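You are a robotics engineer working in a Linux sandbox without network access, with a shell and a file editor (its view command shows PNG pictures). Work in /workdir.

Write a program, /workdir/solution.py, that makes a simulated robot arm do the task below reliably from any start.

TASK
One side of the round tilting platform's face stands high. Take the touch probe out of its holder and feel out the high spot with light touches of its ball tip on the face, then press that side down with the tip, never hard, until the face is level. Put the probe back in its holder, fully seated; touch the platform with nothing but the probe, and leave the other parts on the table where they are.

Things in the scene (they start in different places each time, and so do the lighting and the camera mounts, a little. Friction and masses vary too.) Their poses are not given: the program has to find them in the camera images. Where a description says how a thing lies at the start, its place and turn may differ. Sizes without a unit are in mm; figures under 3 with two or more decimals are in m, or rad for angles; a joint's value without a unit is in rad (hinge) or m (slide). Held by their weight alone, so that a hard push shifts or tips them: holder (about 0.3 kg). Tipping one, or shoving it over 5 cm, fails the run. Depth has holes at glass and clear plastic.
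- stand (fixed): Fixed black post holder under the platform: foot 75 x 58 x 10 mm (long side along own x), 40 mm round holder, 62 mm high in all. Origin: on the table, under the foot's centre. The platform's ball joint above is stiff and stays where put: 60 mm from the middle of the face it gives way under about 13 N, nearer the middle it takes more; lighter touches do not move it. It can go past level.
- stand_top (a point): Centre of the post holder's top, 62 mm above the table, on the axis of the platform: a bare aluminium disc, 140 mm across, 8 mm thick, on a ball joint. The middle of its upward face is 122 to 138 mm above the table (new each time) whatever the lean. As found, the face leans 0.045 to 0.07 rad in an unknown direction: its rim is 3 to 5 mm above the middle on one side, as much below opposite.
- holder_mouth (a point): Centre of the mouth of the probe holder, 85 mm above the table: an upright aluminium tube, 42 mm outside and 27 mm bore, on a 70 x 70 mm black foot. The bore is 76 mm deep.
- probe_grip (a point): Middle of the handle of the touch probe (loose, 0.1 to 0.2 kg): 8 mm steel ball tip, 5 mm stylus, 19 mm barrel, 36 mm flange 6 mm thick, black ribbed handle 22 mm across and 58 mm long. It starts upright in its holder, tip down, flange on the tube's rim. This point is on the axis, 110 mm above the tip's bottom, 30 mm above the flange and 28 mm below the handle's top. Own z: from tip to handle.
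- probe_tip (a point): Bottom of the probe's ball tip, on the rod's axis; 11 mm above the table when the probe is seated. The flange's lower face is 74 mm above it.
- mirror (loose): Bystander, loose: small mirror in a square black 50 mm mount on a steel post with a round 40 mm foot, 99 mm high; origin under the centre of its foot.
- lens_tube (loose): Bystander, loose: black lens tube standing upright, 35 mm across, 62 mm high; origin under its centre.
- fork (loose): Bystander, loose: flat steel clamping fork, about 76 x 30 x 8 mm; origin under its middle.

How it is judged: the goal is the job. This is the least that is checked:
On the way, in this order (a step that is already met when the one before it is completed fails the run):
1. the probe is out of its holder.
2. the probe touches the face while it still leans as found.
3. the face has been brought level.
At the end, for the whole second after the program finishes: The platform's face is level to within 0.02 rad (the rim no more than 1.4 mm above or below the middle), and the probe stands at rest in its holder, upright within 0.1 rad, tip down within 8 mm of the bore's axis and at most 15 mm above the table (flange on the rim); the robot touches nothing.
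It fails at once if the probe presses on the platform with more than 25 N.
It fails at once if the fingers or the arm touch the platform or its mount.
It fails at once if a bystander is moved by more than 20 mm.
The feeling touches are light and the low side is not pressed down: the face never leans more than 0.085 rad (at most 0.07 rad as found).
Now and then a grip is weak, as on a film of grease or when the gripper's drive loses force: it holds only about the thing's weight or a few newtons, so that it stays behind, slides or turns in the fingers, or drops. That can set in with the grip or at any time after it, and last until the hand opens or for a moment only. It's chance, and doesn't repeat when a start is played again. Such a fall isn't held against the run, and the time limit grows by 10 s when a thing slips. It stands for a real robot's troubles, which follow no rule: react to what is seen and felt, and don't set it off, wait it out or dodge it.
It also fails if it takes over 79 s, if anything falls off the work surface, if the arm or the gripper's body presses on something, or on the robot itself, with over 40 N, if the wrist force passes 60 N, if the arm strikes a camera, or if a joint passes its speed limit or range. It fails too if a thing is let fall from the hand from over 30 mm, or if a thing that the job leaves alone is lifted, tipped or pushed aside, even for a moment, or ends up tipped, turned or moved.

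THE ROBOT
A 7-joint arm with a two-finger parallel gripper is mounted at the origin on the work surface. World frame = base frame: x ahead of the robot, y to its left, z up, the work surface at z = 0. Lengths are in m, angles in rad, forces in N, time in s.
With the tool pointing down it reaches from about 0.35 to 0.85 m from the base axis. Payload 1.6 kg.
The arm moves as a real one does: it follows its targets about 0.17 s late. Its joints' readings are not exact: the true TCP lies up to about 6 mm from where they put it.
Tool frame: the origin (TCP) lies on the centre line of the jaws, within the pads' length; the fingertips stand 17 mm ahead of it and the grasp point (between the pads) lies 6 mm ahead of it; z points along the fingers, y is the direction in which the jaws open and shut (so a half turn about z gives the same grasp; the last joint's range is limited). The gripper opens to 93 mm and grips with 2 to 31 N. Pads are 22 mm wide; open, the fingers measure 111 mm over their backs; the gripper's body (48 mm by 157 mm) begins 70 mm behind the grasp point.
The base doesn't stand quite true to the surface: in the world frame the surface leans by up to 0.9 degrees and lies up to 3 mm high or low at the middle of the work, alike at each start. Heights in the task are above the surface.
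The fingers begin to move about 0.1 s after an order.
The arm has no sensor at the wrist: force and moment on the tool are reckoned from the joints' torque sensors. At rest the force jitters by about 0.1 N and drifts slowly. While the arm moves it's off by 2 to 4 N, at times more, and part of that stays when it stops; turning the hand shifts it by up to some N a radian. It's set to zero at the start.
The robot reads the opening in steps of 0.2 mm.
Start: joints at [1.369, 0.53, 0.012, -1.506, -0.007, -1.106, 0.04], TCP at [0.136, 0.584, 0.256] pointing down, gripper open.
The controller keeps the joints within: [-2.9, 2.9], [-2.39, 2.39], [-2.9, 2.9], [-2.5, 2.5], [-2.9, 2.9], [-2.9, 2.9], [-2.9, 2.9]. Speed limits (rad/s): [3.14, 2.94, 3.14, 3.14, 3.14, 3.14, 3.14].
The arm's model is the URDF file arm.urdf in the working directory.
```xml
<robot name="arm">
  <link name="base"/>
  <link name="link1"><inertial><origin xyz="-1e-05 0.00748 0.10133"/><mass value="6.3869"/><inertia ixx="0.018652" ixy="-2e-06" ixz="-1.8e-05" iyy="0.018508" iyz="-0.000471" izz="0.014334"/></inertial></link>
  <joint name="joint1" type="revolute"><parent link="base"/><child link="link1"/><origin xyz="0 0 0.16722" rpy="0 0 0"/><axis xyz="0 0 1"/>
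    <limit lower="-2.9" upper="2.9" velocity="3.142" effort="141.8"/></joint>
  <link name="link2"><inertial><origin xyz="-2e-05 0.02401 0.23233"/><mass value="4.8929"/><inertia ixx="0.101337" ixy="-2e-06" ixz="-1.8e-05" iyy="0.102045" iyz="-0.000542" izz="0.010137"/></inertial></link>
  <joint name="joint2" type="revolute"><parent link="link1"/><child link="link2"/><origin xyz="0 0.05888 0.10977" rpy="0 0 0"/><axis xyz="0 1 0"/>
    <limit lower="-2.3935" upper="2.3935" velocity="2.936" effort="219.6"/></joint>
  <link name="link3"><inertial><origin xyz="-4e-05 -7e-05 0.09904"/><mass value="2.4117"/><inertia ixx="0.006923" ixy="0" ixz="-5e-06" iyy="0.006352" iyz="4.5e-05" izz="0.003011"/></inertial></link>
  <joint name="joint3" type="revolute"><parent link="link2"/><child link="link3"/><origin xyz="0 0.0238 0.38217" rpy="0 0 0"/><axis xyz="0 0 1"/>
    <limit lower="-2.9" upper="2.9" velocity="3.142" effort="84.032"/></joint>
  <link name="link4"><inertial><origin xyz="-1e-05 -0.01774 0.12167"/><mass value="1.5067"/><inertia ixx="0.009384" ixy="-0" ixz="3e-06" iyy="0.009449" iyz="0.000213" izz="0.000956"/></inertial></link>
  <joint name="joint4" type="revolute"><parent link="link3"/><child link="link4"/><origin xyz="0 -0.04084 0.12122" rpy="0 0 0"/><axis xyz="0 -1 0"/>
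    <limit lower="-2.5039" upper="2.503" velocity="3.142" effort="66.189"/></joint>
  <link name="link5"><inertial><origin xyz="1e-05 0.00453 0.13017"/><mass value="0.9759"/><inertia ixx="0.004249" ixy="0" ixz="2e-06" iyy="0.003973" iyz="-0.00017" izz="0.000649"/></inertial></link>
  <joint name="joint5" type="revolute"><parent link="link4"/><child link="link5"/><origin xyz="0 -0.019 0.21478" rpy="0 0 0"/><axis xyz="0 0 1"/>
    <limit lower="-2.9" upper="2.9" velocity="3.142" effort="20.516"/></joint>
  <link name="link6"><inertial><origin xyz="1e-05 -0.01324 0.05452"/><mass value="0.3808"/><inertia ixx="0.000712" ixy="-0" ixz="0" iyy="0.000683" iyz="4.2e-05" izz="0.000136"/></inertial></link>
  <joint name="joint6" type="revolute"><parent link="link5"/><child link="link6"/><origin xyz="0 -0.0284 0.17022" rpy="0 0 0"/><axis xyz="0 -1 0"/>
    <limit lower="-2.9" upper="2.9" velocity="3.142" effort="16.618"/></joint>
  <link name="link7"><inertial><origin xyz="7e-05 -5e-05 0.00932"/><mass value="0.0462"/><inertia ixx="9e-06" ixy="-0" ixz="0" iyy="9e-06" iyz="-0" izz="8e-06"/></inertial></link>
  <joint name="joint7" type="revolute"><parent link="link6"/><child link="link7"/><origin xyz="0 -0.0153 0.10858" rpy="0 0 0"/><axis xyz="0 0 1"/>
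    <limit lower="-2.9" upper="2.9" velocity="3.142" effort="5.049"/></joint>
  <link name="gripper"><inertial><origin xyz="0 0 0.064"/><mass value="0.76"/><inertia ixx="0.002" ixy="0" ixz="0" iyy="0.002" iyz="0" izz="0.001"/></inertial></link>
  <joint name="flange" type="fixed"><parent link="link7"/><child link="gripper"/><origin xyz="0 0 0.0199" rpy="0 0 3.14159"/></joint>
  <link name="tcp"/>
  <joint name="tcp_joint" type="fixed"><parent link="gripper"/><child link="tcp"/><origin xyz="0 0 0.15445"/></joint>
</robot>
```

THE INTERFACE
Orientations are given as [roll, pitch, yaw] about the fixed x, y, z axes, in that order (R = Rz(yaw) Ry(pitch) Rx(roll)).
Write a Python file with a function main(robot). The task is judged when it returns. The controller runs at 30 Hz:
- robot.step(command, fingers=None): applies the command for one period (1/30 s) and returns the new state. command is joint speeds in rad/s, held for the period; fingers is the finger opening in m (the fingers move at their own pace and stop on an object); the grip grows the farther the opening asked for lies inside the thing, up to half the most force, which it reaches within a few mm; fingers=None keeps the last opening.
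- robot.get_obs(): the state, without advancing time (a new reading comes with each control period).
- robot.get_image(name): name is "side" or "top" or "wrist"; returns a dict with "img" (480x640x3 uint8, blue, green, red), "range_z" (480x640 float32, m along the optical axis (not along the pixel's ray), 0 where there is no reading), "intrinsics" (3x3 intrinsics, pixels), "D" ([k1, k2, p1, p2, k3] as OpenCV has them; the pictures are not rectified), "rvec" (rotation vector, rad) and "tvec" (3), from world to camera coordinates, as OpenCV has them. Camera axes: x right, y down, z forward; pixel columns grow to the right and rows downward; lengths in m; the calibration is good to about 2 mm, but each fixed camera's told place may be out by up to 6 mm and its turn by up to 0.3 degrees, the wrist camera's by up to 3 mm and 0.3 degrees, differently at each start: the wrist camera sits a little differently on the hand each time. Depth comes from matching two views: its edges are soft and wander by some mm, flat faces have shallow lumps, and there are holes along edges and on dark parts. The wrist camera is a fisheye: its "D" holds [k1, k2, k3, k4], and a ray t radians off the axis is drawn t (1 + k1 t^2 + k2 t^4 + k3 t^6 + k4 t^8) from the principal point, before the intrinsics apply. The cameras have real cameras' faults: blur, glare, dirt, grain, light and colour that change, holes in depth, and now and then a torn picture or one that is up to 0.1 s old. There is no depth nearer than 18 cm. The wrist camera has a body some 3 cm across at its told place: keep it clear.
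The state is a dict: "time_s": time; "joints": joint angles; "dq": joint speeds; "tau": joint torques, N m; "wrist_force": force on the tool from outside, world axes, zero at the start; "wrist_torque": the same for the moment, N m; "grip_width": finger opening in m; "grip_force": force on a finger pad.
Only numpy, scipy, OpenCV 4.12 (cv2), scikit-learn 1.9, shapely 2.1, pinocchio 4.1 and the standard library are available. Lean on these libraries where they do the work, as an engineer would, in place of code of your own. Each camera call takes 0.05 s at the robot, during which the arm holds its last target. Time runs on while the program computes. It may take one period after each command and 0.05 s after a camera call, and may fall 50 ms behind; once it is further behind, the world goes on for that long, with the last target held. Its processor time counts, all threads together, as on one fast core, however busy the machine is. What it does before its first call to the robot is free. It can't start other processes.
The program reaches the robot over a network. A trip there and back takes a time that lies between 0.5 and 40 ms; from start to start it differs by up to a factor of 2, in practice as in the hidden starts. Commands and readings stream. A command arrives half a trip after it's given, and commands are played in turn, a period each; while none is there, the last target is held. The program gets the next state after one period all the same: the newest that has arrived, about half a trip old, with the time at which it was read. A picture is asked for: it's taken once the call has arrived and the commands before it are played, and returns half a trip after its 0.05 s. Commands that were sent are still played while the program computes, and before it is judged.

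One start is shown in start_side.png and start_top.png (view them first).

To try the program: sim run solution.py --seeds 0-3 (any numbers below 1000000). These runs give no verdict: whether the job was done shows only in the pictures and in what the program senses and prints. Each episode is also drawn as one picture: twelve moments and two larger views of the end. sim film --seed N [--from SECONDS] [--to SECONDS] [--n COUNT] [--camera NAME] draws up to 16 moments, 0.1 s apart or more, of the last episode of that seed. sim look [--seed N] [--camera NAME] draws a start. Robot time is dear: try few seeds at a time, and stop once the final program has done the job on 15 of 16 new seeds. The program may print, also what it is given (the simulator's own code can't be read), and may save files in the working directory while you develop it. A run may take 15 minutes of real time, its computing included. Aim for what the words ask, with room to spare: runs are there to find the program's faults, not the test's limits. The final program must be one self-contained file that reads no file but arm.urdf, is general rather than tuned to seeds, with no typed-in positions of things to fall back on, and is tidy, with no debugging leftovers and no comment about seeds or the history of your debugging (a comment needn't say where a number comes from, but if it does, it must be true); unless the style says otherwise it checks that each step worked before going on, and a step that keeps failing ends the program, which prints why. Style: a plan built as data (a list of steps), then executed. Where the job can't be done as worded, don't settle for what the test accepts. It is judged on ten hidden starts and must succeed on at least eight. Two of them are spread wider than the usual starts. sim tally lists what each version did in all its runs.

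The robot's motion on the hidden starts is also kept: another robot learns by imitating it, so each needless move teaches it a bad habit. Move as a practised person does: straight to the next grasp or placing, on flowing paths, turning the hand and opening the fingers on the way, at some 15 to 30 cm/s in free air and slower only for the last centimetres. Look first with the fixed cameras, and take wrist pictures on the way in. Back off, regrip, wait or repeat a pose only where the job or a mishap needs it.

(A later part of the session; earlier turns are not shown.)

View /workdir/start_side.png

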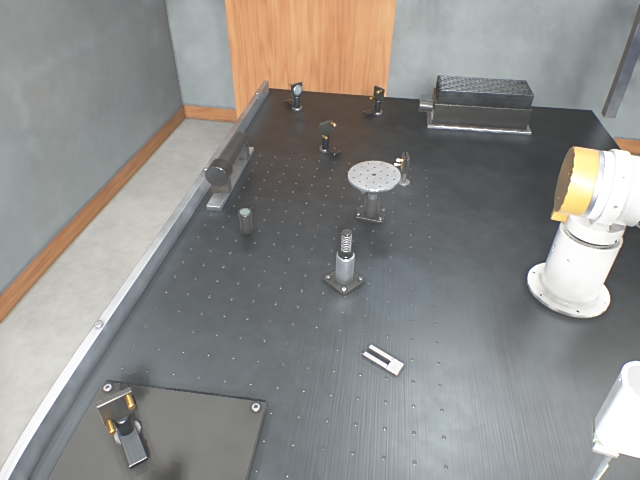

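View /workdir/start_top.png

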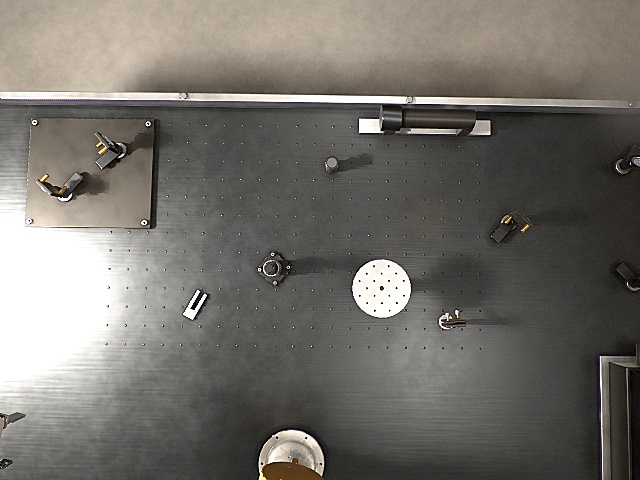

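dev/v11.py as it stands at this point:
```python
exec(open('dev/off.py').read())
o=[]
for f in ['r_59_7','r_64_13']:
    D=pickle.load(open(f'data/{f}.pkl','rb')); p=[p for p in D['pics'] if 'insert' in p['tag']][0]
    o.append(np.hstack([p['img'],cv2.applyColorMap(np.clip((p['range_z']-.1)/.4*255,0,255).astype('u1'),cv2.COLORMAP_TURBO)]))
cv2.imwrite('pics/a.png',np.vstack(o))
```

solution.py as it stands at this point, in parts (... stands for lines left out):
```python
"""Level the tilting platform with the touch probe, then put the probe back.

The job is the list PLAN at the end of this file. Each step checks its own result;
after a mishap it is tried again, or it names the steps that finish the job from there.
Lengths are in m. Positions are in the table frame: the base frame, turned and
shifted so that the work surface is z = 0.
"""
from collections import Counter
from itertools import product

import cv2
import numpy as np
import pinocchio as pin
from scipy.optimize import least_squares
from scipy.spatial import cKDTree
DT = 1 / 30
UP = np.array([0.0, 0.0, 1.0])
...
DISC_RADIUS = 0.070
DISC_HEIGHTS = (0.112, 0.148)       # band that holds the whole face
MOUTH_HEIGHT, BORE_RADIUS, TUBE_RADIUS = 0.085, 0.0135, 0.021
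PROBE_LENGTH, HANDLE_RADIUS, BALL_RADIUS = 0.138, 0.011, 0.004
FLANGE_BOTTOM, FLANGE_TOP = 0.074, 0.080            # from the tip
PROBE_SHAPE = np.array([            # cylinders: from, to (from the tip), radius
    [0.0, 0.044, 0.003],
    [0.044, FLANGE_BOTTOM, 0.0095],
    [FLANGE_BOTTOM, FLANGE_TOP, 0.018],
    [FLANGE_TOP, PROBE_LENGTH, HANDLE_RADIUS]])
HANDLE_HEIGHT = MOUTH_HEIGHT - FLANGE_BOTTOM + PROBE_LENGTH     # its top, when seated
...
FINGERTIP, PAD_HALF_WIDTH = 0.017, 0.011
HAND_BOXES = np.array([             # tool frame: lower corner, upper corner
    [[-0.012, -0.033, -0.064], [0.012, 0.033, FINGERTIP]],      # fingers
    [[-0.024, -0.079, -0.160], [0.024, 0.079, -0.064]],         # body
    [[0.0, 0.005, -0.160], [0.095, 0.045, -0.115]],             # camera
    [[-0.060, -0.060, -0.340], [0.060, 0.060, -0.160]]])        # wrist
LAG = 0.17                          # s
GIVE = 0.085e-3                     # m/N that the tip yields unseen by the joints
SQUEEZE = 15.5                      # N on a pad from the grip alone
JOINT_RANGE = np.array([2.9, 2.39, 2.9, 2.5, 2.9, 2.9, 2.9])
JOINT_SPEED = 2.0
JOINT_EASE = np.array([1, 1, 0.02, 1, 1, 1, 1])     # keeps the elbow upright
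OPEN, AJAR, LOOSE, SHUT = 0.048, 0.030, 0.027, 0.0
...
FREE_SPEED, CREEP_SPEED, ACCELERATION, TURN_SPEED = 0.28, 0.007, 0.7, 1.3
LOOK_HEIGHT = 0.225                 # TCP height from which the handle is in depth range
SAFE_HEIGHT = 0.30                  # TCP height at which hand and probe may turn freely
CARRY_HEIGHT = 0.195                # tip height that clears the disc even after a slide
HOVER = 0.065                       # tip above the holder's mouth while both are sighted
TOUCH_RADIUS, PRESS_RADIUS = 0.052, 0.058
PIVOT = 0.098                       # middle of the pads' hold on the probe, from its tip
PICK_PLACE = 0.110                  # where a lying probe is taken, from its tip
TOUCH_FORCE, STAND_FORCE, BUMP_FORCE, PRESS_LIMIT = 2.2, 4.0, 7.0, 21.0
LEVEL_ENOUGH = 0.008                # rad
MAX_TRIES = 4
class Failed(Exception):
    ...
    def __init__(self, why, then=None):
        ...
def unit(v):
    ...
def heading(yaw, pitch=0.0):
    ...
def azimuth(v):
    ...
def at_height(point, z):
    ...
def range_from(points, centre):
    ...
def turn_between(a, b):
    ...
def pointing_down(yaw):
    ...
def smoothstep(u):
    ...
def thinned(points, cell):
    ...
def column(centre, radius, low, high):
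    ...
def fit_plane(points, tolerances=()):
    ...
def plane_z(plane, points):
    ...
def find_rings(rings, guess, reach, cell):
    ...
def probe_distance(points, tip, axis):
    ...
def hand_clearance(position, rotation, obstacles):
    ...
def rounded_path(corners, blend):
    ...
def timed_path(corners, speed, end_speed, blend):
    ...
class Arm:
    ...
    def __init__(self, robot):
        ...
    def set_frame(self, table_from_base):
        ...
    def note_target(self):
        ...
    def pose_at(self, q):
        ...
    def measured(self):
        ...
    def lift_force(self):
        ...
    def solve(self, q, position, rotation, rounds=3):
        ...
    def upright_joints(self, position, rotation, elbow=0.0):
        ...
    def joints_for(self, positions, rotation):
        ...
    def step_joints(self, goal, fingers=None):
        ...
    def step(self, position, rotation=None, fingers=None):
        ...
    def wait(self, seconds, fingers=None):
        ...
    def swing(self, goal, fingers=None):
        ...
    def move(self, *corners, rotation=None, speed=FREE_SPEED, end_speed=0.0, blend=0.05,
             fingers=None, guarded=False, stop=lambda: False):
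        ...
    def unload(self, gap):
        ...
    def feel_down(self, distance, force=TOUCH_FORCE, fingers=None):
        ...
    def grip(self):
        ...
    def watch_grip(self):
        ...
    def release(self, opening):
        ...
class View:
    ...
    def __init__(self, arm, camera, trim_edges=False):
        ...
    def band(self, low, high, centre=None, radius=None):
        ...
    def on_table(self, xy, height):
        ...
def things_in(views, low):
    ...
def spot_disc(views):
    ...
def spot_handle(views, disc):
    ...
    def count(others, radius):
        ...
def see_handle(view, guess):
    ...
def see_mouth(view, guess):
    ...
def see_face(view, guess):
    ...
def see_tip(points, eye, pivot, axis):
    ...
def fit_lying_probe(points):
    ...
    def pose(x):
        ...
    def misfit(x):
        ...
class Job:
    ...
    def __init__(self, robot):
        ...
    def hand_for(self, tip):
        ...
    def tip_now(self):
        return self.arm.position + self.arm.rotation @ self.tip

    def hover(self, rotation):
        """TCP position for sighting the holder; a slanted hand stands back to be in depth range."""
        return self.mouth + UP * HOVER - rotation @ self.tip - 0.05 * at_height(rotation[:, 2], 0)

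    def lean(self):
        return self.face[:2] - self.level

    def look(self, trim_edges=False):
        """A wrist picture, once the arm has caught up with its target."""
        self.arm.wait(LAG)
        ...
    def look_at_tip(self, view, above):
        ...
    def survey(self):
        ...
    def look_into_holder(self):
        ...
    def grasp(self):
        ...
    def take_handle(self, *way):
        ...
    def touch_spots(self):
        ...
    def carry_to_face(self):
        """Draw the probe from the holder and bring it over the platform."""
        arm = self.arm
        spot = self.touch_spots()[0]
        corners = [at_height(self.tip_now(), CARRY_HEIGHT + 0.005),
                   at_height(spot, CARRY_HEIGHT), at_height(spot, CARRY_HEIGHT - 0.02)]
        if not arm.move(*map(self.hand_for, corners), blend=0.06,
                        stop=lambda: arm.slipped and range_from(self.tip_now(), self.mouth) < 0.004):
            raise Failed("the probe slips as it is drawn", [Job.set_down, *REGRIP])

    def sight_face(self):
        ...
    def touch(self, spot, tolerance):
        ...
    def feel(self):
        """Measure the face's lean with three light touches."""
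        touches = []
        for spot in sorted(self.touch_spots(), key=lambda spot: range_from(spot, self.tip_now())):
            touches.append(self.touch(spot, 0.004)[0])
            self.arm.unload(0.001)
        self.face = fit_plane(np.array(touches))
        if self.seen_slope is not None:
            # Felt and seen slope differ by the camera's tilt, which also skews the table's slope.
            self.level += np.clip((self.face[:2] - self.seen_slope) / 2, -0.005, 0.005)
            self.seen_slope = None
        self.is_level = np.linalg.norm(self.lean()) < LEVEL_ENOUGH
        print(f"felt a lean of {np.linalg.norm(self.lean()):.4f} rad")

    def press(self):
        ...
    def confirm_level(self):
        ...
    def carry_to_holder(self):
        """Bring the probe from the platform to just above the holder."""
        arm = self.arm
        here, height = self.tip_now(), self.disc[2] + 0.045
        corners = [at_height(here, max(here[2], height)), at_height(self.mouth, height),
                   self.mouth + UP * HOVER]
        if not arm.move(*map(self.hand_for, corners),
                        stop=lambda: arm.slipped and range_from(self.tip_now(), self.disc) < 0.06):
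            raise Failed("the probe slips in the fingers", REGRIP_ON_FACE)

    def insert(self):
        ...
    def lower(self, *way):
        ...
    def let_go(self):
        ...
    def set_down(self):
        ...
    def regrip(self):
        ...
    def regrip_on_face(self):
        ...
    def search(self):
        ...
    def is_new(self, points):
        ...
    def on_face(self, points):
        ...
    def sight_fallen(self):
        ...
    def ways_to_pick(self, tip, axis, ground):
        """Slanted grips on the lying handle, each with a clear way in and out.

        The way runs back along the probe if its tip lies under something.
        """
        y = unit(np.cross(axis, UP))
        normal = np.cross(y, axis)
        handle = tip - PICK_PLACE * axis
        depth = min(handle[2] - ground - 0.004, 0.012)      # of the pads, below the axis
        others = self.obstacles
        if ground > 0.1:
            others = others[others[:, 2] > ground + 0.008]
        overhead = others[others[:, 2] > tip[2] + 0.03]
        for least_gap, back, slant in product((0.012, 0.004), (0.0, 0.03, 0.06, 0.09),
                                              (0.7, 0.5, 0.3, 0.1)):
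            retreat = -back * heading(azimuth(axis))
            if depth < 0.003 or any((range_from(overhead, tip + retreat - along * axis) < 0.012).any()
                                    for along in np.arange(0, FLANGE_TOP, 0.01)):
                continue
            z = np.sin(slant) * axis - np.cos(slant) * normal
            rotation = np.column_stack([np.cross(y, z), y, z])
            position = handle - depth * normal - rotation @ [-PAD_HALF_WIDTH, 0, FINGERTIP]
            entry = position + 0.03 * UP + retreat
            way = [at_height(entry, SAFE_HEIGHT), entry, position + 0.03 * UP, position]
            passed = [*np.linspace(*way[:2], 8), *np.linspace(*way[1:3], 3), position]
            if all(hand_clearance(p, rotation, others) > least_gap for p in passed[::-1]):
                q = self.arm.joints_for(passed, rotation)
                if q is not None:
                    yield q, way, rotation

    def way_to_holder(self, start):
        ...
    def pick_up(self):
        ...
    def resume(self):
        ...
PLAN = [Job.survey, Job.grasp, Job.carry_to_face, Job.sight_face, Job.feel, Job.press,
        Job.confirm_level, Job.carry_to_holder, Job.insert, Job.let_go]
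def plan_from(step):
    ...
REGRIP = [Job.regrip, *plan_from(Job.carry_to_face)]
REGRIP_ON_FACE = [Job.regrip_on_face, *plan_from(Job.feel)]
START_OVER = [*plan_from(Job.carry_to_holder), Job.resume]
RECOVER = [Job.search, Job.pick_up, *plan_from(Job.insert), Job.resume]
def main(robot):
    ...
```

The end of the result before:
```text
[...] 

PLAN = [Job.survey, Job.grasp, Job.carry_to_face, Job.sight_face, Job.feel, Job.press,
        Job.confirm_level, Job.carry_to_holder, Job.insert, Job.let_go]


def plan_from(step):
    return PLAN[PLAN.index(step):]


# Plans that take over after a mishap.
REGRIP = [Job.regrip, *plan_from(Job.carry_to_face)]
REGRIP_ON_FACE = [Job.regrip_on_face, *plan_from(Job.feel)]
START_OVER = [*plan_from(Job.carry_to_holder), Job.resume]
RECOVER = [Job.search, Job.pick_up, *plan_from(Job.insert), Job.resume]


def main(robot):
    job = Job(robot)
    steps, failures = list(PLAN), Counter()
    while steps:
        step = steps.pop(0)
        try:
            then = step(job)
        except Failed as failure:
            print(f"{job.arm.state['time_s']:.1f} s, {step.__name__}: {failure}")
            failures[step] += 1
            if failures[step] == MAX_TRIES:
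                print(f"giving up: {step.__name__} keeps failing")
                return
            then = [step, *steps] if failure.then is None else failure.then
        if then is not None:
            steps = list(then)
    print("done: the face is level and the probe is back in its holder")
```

```bash
cd /workdir; python3 - <<'E'
s=open('solution.py').read()
s=s.replace('''        spot = self.touch_spots()[0]
''','''        spot = self.disc + 0.75 * (self.touch_spots()[0] - self.disc)
''')
s=s.replace('''        if not arm.move(*map(self.hand_for, corners), blend=0.06,
                        stop=lambda: arm.slipped and range_from(self.tip_now(), self.mouth) < 0.004):
''','''        if not arm.move(*map(self.hand_for, corners), blend=0.06,
                        stop=lambda: self.slips_over(self.mouth, 0.004)):
''')
s=s.replace('''        if not arm.move(*map(self.hand_for, corners),
                        stop=lambda: arm.slipped and range_from(self.tip_now(), self.disc) < 0.06):
''','''        if not arm.move(*map(self.hand_for, corners),
                        stop=lambda: self.slips_over(self.disc, 0.06)):
''')
s=s.replace('''    def lean(self):''','''    def slips_over(self, centre, radius):
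        """Whether the grip has failed while the tip is over something to set it down on."""
        return self.arm.slipped and range_from(self.tip_now(), centre) < radius

    def lean(self):''')
s=s.replace('''            if depth < 0.003 or any((range_from(overhead, tip + retreat - along * axis) < 0.012).any()
                                    for along in np.arange(0, FLANGE_TOP, 0.01)):
''','''            shaft = np.linspace(tip, tip - FLANGE_TOP * axis, 9) + retreat
            if depth < 0.003 or any((range_from(overhead, p) < 0.012).any() for p in shaft):
''')
s=s.replace('''        self.face = fit_plane(np.array(touches))
        if self.seen_slope is not None:
            # Felt and seen slope differ by the camera's tilt, which also skews the table's slope.
            self.level += np.clip((self.face[:2] - self.seen_slope) / 2, -0.005, 0.005)
            self.seen_slope = None
''','''        felt = fit_plane(np.array(touches))
        if self.seen_slope is not None:
            # Felt and seen slope differ by the camera's tilt, which also skews the table's slope.
            skew, self.seen_slope = felt[:2] - self.seen_slope, None
            if np.linalg.norm(skew) > 0.02:
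                raise Failed("the touches disagree with the picture")
            self.level += skew / 2
        self.face = felt
''')
s=s.replace("7.0, 21.0","7.0, 20.0")
s=s.replace("after a mishap it is tried again, or it names the steps that finish the job from there.","after a mishap it is tried again, or it names (raises or returns) the steps that\nfinish the job from there.")
open('solution.py','w').write(s)
E
awk 'length>100{print FILENAME": "FNR": "length}' solution.py; head -14 solution.py; sim run solution.py --seeds 200-203
```

```text
"""Level the tilting platform with the touch probe, then put the probe back.

The job is the list PLAN at the end of this file. Each step checks its own result;
after a mishap it is tried again, or it names (raises or returns) the steps that
finish the job from there.
Lengths are in m. Positions are in the table frame: the base frame, turned and
shifted so that the work surface is z = 0.
"""
from collections import Counter
from itertools import product

import cv2
import numpy as np
import pinocchio as pin
seed 200: ran (33.67 s, 0.06 s of it while the program computed)
  peaks (forces smoothed over 0.04 s; joint_speed as a share of its limit): {'wrist_N': 12.09, 'joint_speed': 0.21}
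  printed:
    felt a lean of 0.0704 rad
    felt a lean of 0.0042 rad
    done: the face is level and the probe is back in its holder
seed 201: ran (36.33 s, 0.07 s of it while the program computed)
  peaks (forces smoothed over 0.04 s; joint_speed as a share of its limit): {'wrist_N': 12.53, 'joint_speed': 0.22}
  printed:
    7.7 s, grasp: the fingers do not hold the handle firmly
    felt a lean of 0.0463 rad
    felt a lean of 0.0028 rad
    done: the face is level and the probe is back in its holder
seed 202: ran (33.42 s)
  peaks (forces smoothed over 0.04 s; joint_speed as a share of its limit): {'wrist_N': 14.41, 'joint_speed': 0.23}
  printed:
    felt a lean of 0.0521 rad
    felt a lean of 0.0018 rad
    done: the face is level and the probe is back in its holder
seed 203: ran (32.64 s, 0.06 s of it while the program computed)
  peaks (forces smoothed over 0.04 s; joint_speed as a share of its limit): {'wrist_N': 13.87, 'joint_speed': 0.22}
  printed:
    felt a lean of 0.0655 rad
    felt a lean of 0.0037 rad
    done: the face is level and the probe is back in its holder
seed 200 drawn, picture: /workdir/pics/film_59_200.png
seed 201 drawn, picture: /workdir/pics/film_59_201.png
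seed 202 drawn, picture: /workdir/pics/film_59_202.png
seed 203 drawn, picture: /workdir/pics/film_59_203.png
4 run
```

View /workdir/pics/film_59_201.png

```bash
cd /workdir; sim run solution.py --seeds 204-209 | grep -v "printed:"
```

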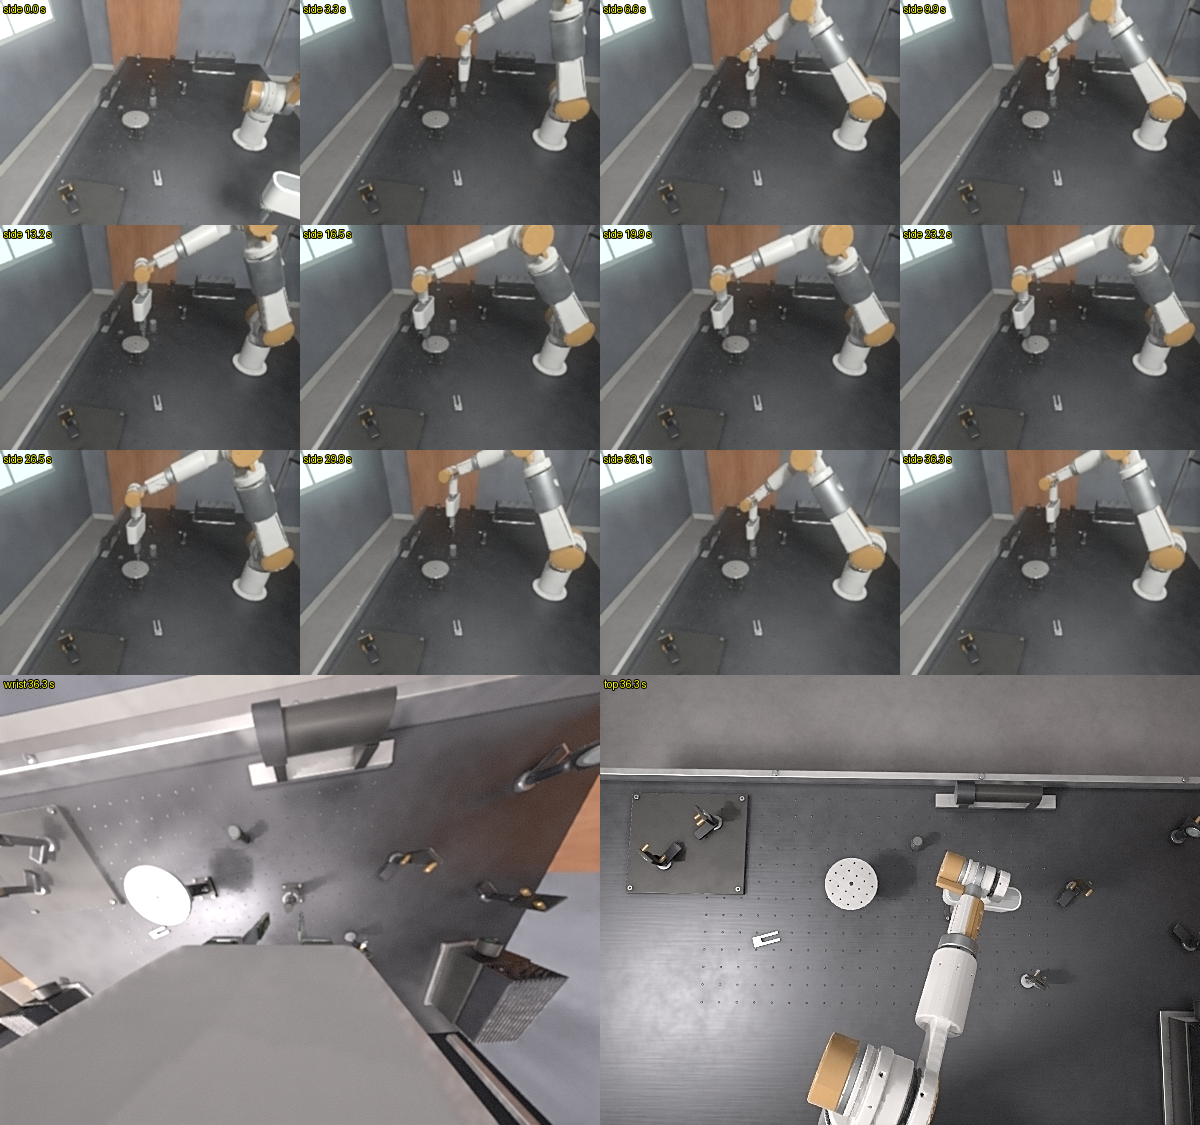

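```text
seed 204: ran (35.64 s, 0.07 s of it while the program computed)
  peaks (forces smoothed over 0.04 s; joint_speed as a share of its limit): {'wrist_N': 11.79, 'joint_speed': 0.21}
    7.0 s, grasp: the fingers do not hold the handle firmly
    felt a lean of 0.0522 rad
    felt a lean of 0.0047 rad
    done: the face is level and the probe is back in its holder
seed 205: ran (33.3 s)
  peaks (forces smoothed over 0.04 s; joint_speed as a share of its limit): {'wrist_N': 13.82, 'joint_speed': 0.24}
    felt a lean of 0.0647 rad
    felt a lean of 0.0041 rad
    done: the face is level and the probe is back in its holder
seed 206: ran (32.7 s, 0.05 s of it while the program computed)
  peaks (forces smoothed over 0.04 s; joint_speed as a share of its limit): {'wrist_N': 13.41, 'joint_speed': 0.26}
    felt a lean of 0.0481 rad
    felt a lean of 0.0041 rad
    done: the face is level and the probe is back in its holder
seed 207: ran (33.67 s, 0.05 s of it while the program computed)
  peaks (forces smoothed over 0.04 s; joint_speed as a share of its limit): {'wrist_N': 14.71, 'joint_speed': 0.21}
    felt a lean of 0.0570 rad
    felt a lean of 0.0025 rad
    done: the face is level and the probe is back in its holder
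seed 208: ran (33.63 s, 0.05 s of it while the program computed)
  peaks (forces smoothed over 0.04 s; joint_speed as a share of its limit): {'wrist_N': 11.57, 'joint_speed': 0.21}
    felt a lean of 0.0535 rad
    felt a lean of 0.0035 rad
    done: the face is level and the probe is back in its holder
seed 209: ran (32.76 s)
  peaks (forces smoothed over 0.04 s; joint_speed as a share of its limit): {'wrist_N': 11.86, 'joint_speed': 0.2}
    felt a lean of 0.0558 rad
    felt a lean of 0.0016 rad
    done: the face is level and the probe is back in its holder
seed 204 drawn, picture: /workdir/pics/film_65_204.png
seed 205 drawn, picture: /workdir/pics/film_65_205.png
seed 206 drawn, picture: /workdir/pics/film_65_206.png
seed 207 drawn, picture: /workdir/pics/film_65_207.png
seed 208 drawn, picture: /workdir/pics/film_65_208.png
seed 209 drawn, picture: /workdir/pics/film_65_209.png
6 run
```

```bash
cd /workdir; sim run solution.py --seeds 210-215 | grep -v "printed:"; sim tally | tail -8; python3 - <<'E'
import cv2,glob,numpy as np
T=[]
for s in range(200,216):
    im=cv2.imread(glob.glob(f'pics/film_*_{s}.png')[0]); T.append(cv2.putText(cv2.resize(im[775:1005,120:460],None,fx=1.4,fy=1.4),str(s),(5,20),0,.7,(0,255,255),2))
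cv2.imwrite('pics/a.png',np.vstack([np.hstack(T[i:i+4]) for i in range(0,16,4)]))
E
```

View /workdir/pics/a.png

```text
seed 210: ran (33.12 s)
  peaks (forces smoothed over 0.04 s; joint_speed as a share of its limit): {'wrist_N': 12.52, 'joint_speed': 0.2}
    felt a lean of 0.0702 rad
    felt a lean of 0.0030 rad
    done: the face is level and the probe is back in its holder
seed 211: ran (32.88 s, 0.08 s of it while the program computed)
  peaks (forces smoothed over 0.04 s; joint_speed as a share of its limit): {'wrist_N': 15.22, 'joint_speed': 0.19}
    felt a lean of 0.0580 rad
    felt a lean of 0.0016 rad
    done: the face is level and the probe is back in its holder
seed 212: ran (33.12 s, 0.05 s of it while the program computed)
  peaks (forces smoothed over 0.04 s; joint_speed as a share of its limit): {'wrist_N': 14.96, 'joint_speed': 0.19}
    felt a lean of 0.0588 rad
    felt a lean of 0.0042 rad
    done: the face is level and the probe is back in its holder
seed 213: ran (32.67 s, 0.06 s of it while the program computed)
  peaks (forces smoothed over 0.04 s; joint_speed as a share of its limit): {'wrist_N': 15.03, 'joint_speed': 0.19}
    felt a lean of 0.0520 rad
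    felt a lean of 0.0048 rad
    done: the face is level and the probe is back in its holder
seed 214: ran (32.25 s)
  peaks (forces smoothed over 0.04 s; joint_speed as a share of its limit): {'wrist_N': 12.75, 'joint_speed': 0.24}
    felt a lean of 0.0643 rad
    felt a lean of 0.0020 rad
    done: the face is level and the probe is back in its holder
seed 215: ran (33.09 s)
  peaks (forces smoothed over 0.04 s; joint_speed as a share of its limit): {'wrist_N': 13.61, 'joint_speed': 0.25}
    felt a lean of 0.0585 rad
    felt a lean of 0.0051 rad
    done: the face is level and the probe is back in its holder
seed 210 drawn, picture: /workdir/pics/film_71_210.png
seed 211 drawn, picture: /workdir/pics/film_71_211.png
seed 212 drawn, picture: /workdir/pics/film_71_212.png
seed 213 drawn, picture: /workdir/pics/film_71_213.png
seed 214 drawn, picture: /workdir/pics/film_71_214.png
seed 215 drawn, picture: /workdir/pics/film_71_215.png
6 run
version 5, dev/rec.py: 4 runs, on seeds 5-8; peak wrist force 15 N, highest fall 0 mm, largest shift of a thing to be left alone 0 mm
version 6, dev/drop1.py: 6 runs, on seeds 9-10; peak wrist force 15 N, highest fall 227 mm, largest shift of a thing to be left alone 0 mm
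version 7, dev/slide.py: 1 runs, on seeds 11; peak wrist force 28 N, highest fall 7 mm, largest shift of a thing to be left alone 0 mm
version 8, dev/slide2.py: 2 runs, on seeds 12; peak wrist force 13 N, highest fall 0 mm, largest shift of a thing to be left alone 0 mm
version 9, dev/slide.py: 1 runs, on seeds 13; peak wrist force 14 N, highest fall 0 mm, largest shift of a thing to be left alone 0 mm
version 10, dev/drop2.py: 5 runs, on seeds 14-15; peak wrist force 14 N, highest fall 876 mm, largest shift of a thing to be left alone 0 mm
version 11, dev/sv.py: 24 runs, on seeds 100-123; peak wrist force 0 N, highest fall 0 mm, largest shift of a thing to be left alone 0 mm
version 12, solution.py as it stands: 16 runs, on seeds 200-215; peak wrist force 15 N, highest fall 0 mm, largest shift of a thing to be left alone 0 mm
```

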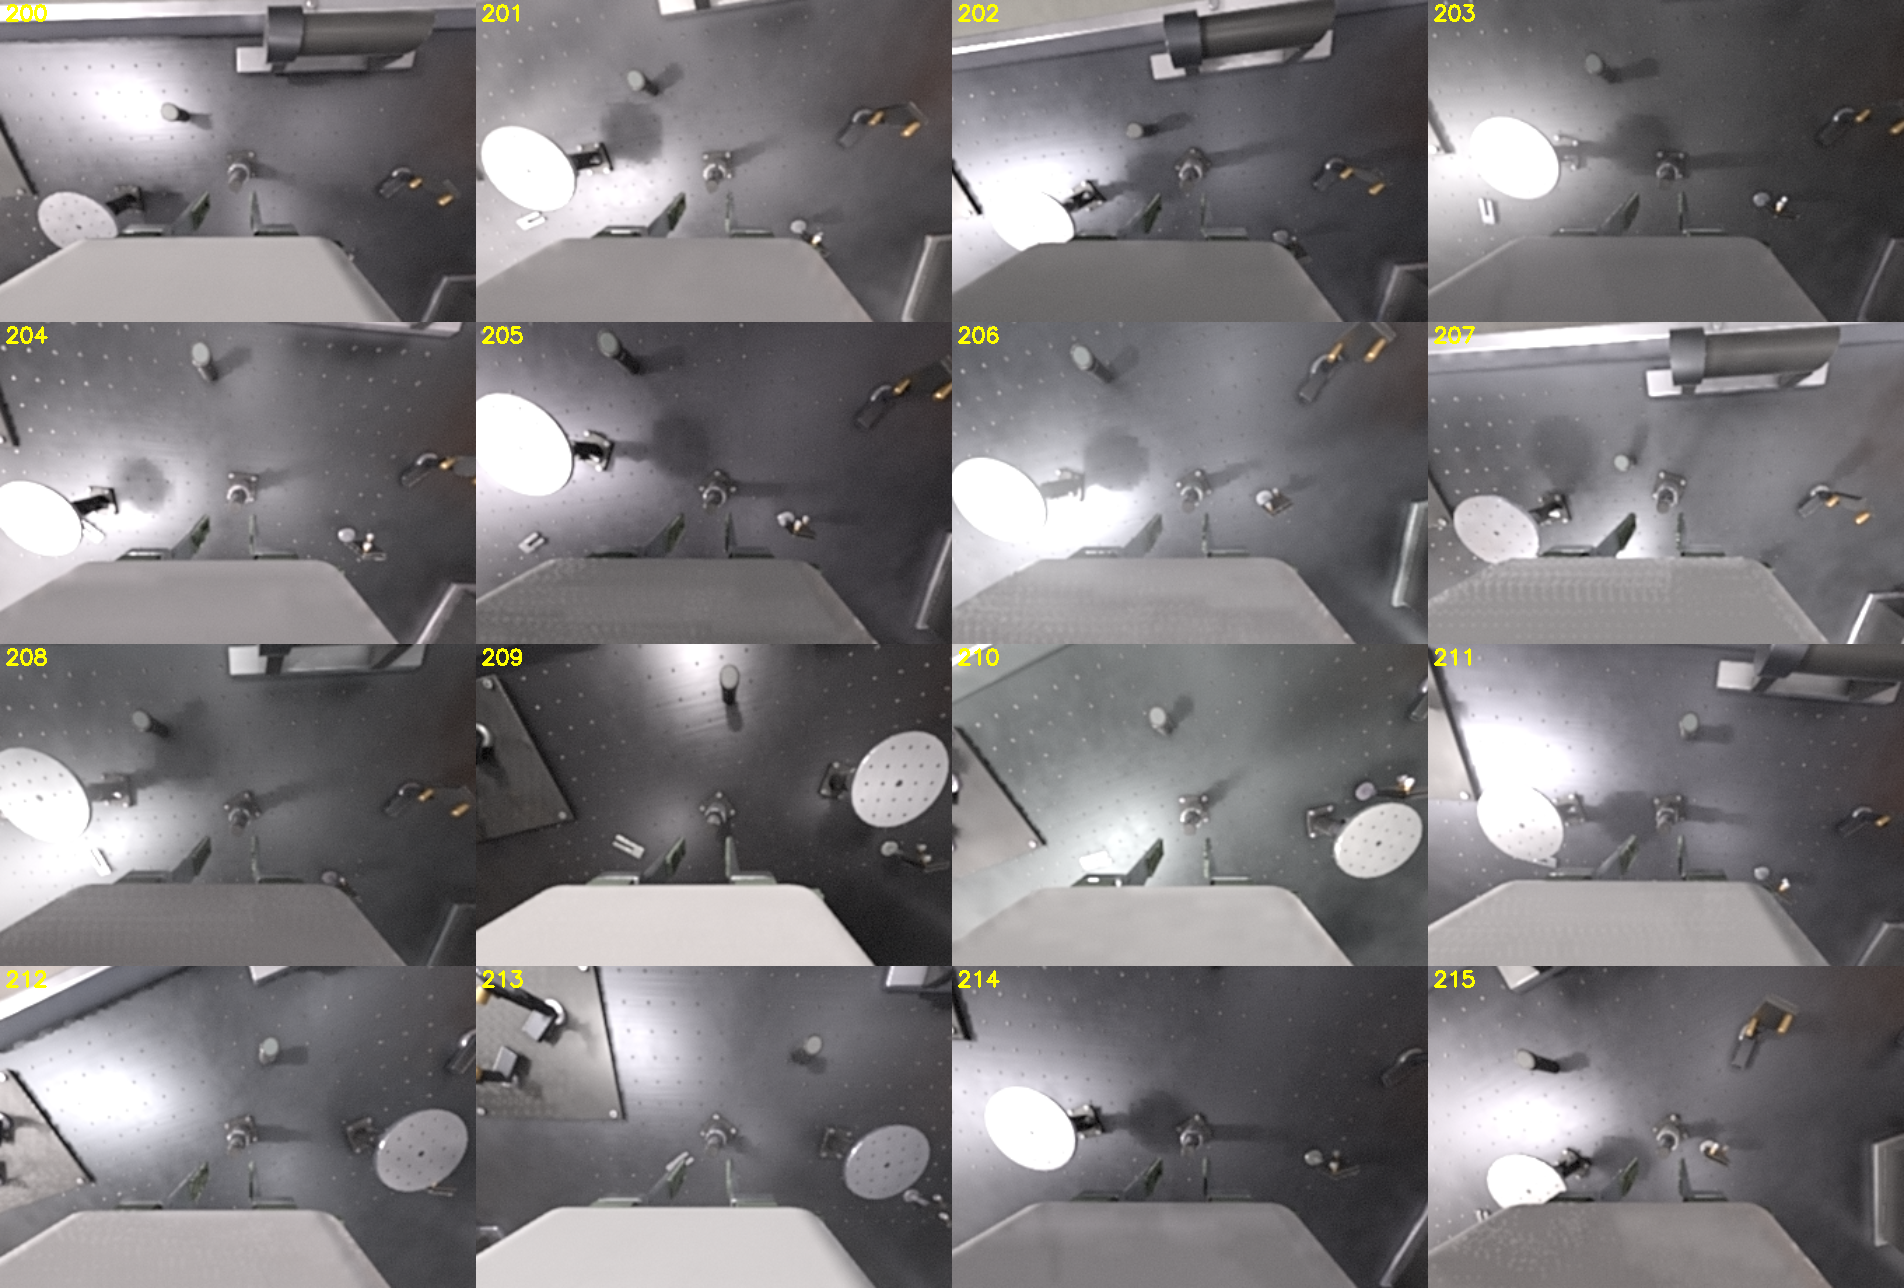

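```bash
cd /workdir; grep -nE "DEV|seed|pickle|open\(" solution.py; grep -n "print(" solution.py; python3 - <<'E'
import re
s=open('solution.py').read()
print([n for n in set(re.findall(r'def (\w+)',s)+re.findall(r'\b[A-Z_]{3,}\b',s)) if len(re.findall(r'\b'+n+r'\b',s))<2])
E
rm -rf data __pycache__; wc -l solution.py
```

```text
700:        print(f"felt a lean of {np.linalg.norm(self.lean()):.4f} rad")
970:            print(f"{job.arm.state['time_s']:.1f} s, {step.__name__}: {failure}")
973:                print(f"giving up: {step.__name__} keeps failing")
978:    print("done: the face is level and the probe is back in its holder")
['BORDER_CONSTANT', 'main']
978 solution.py
```

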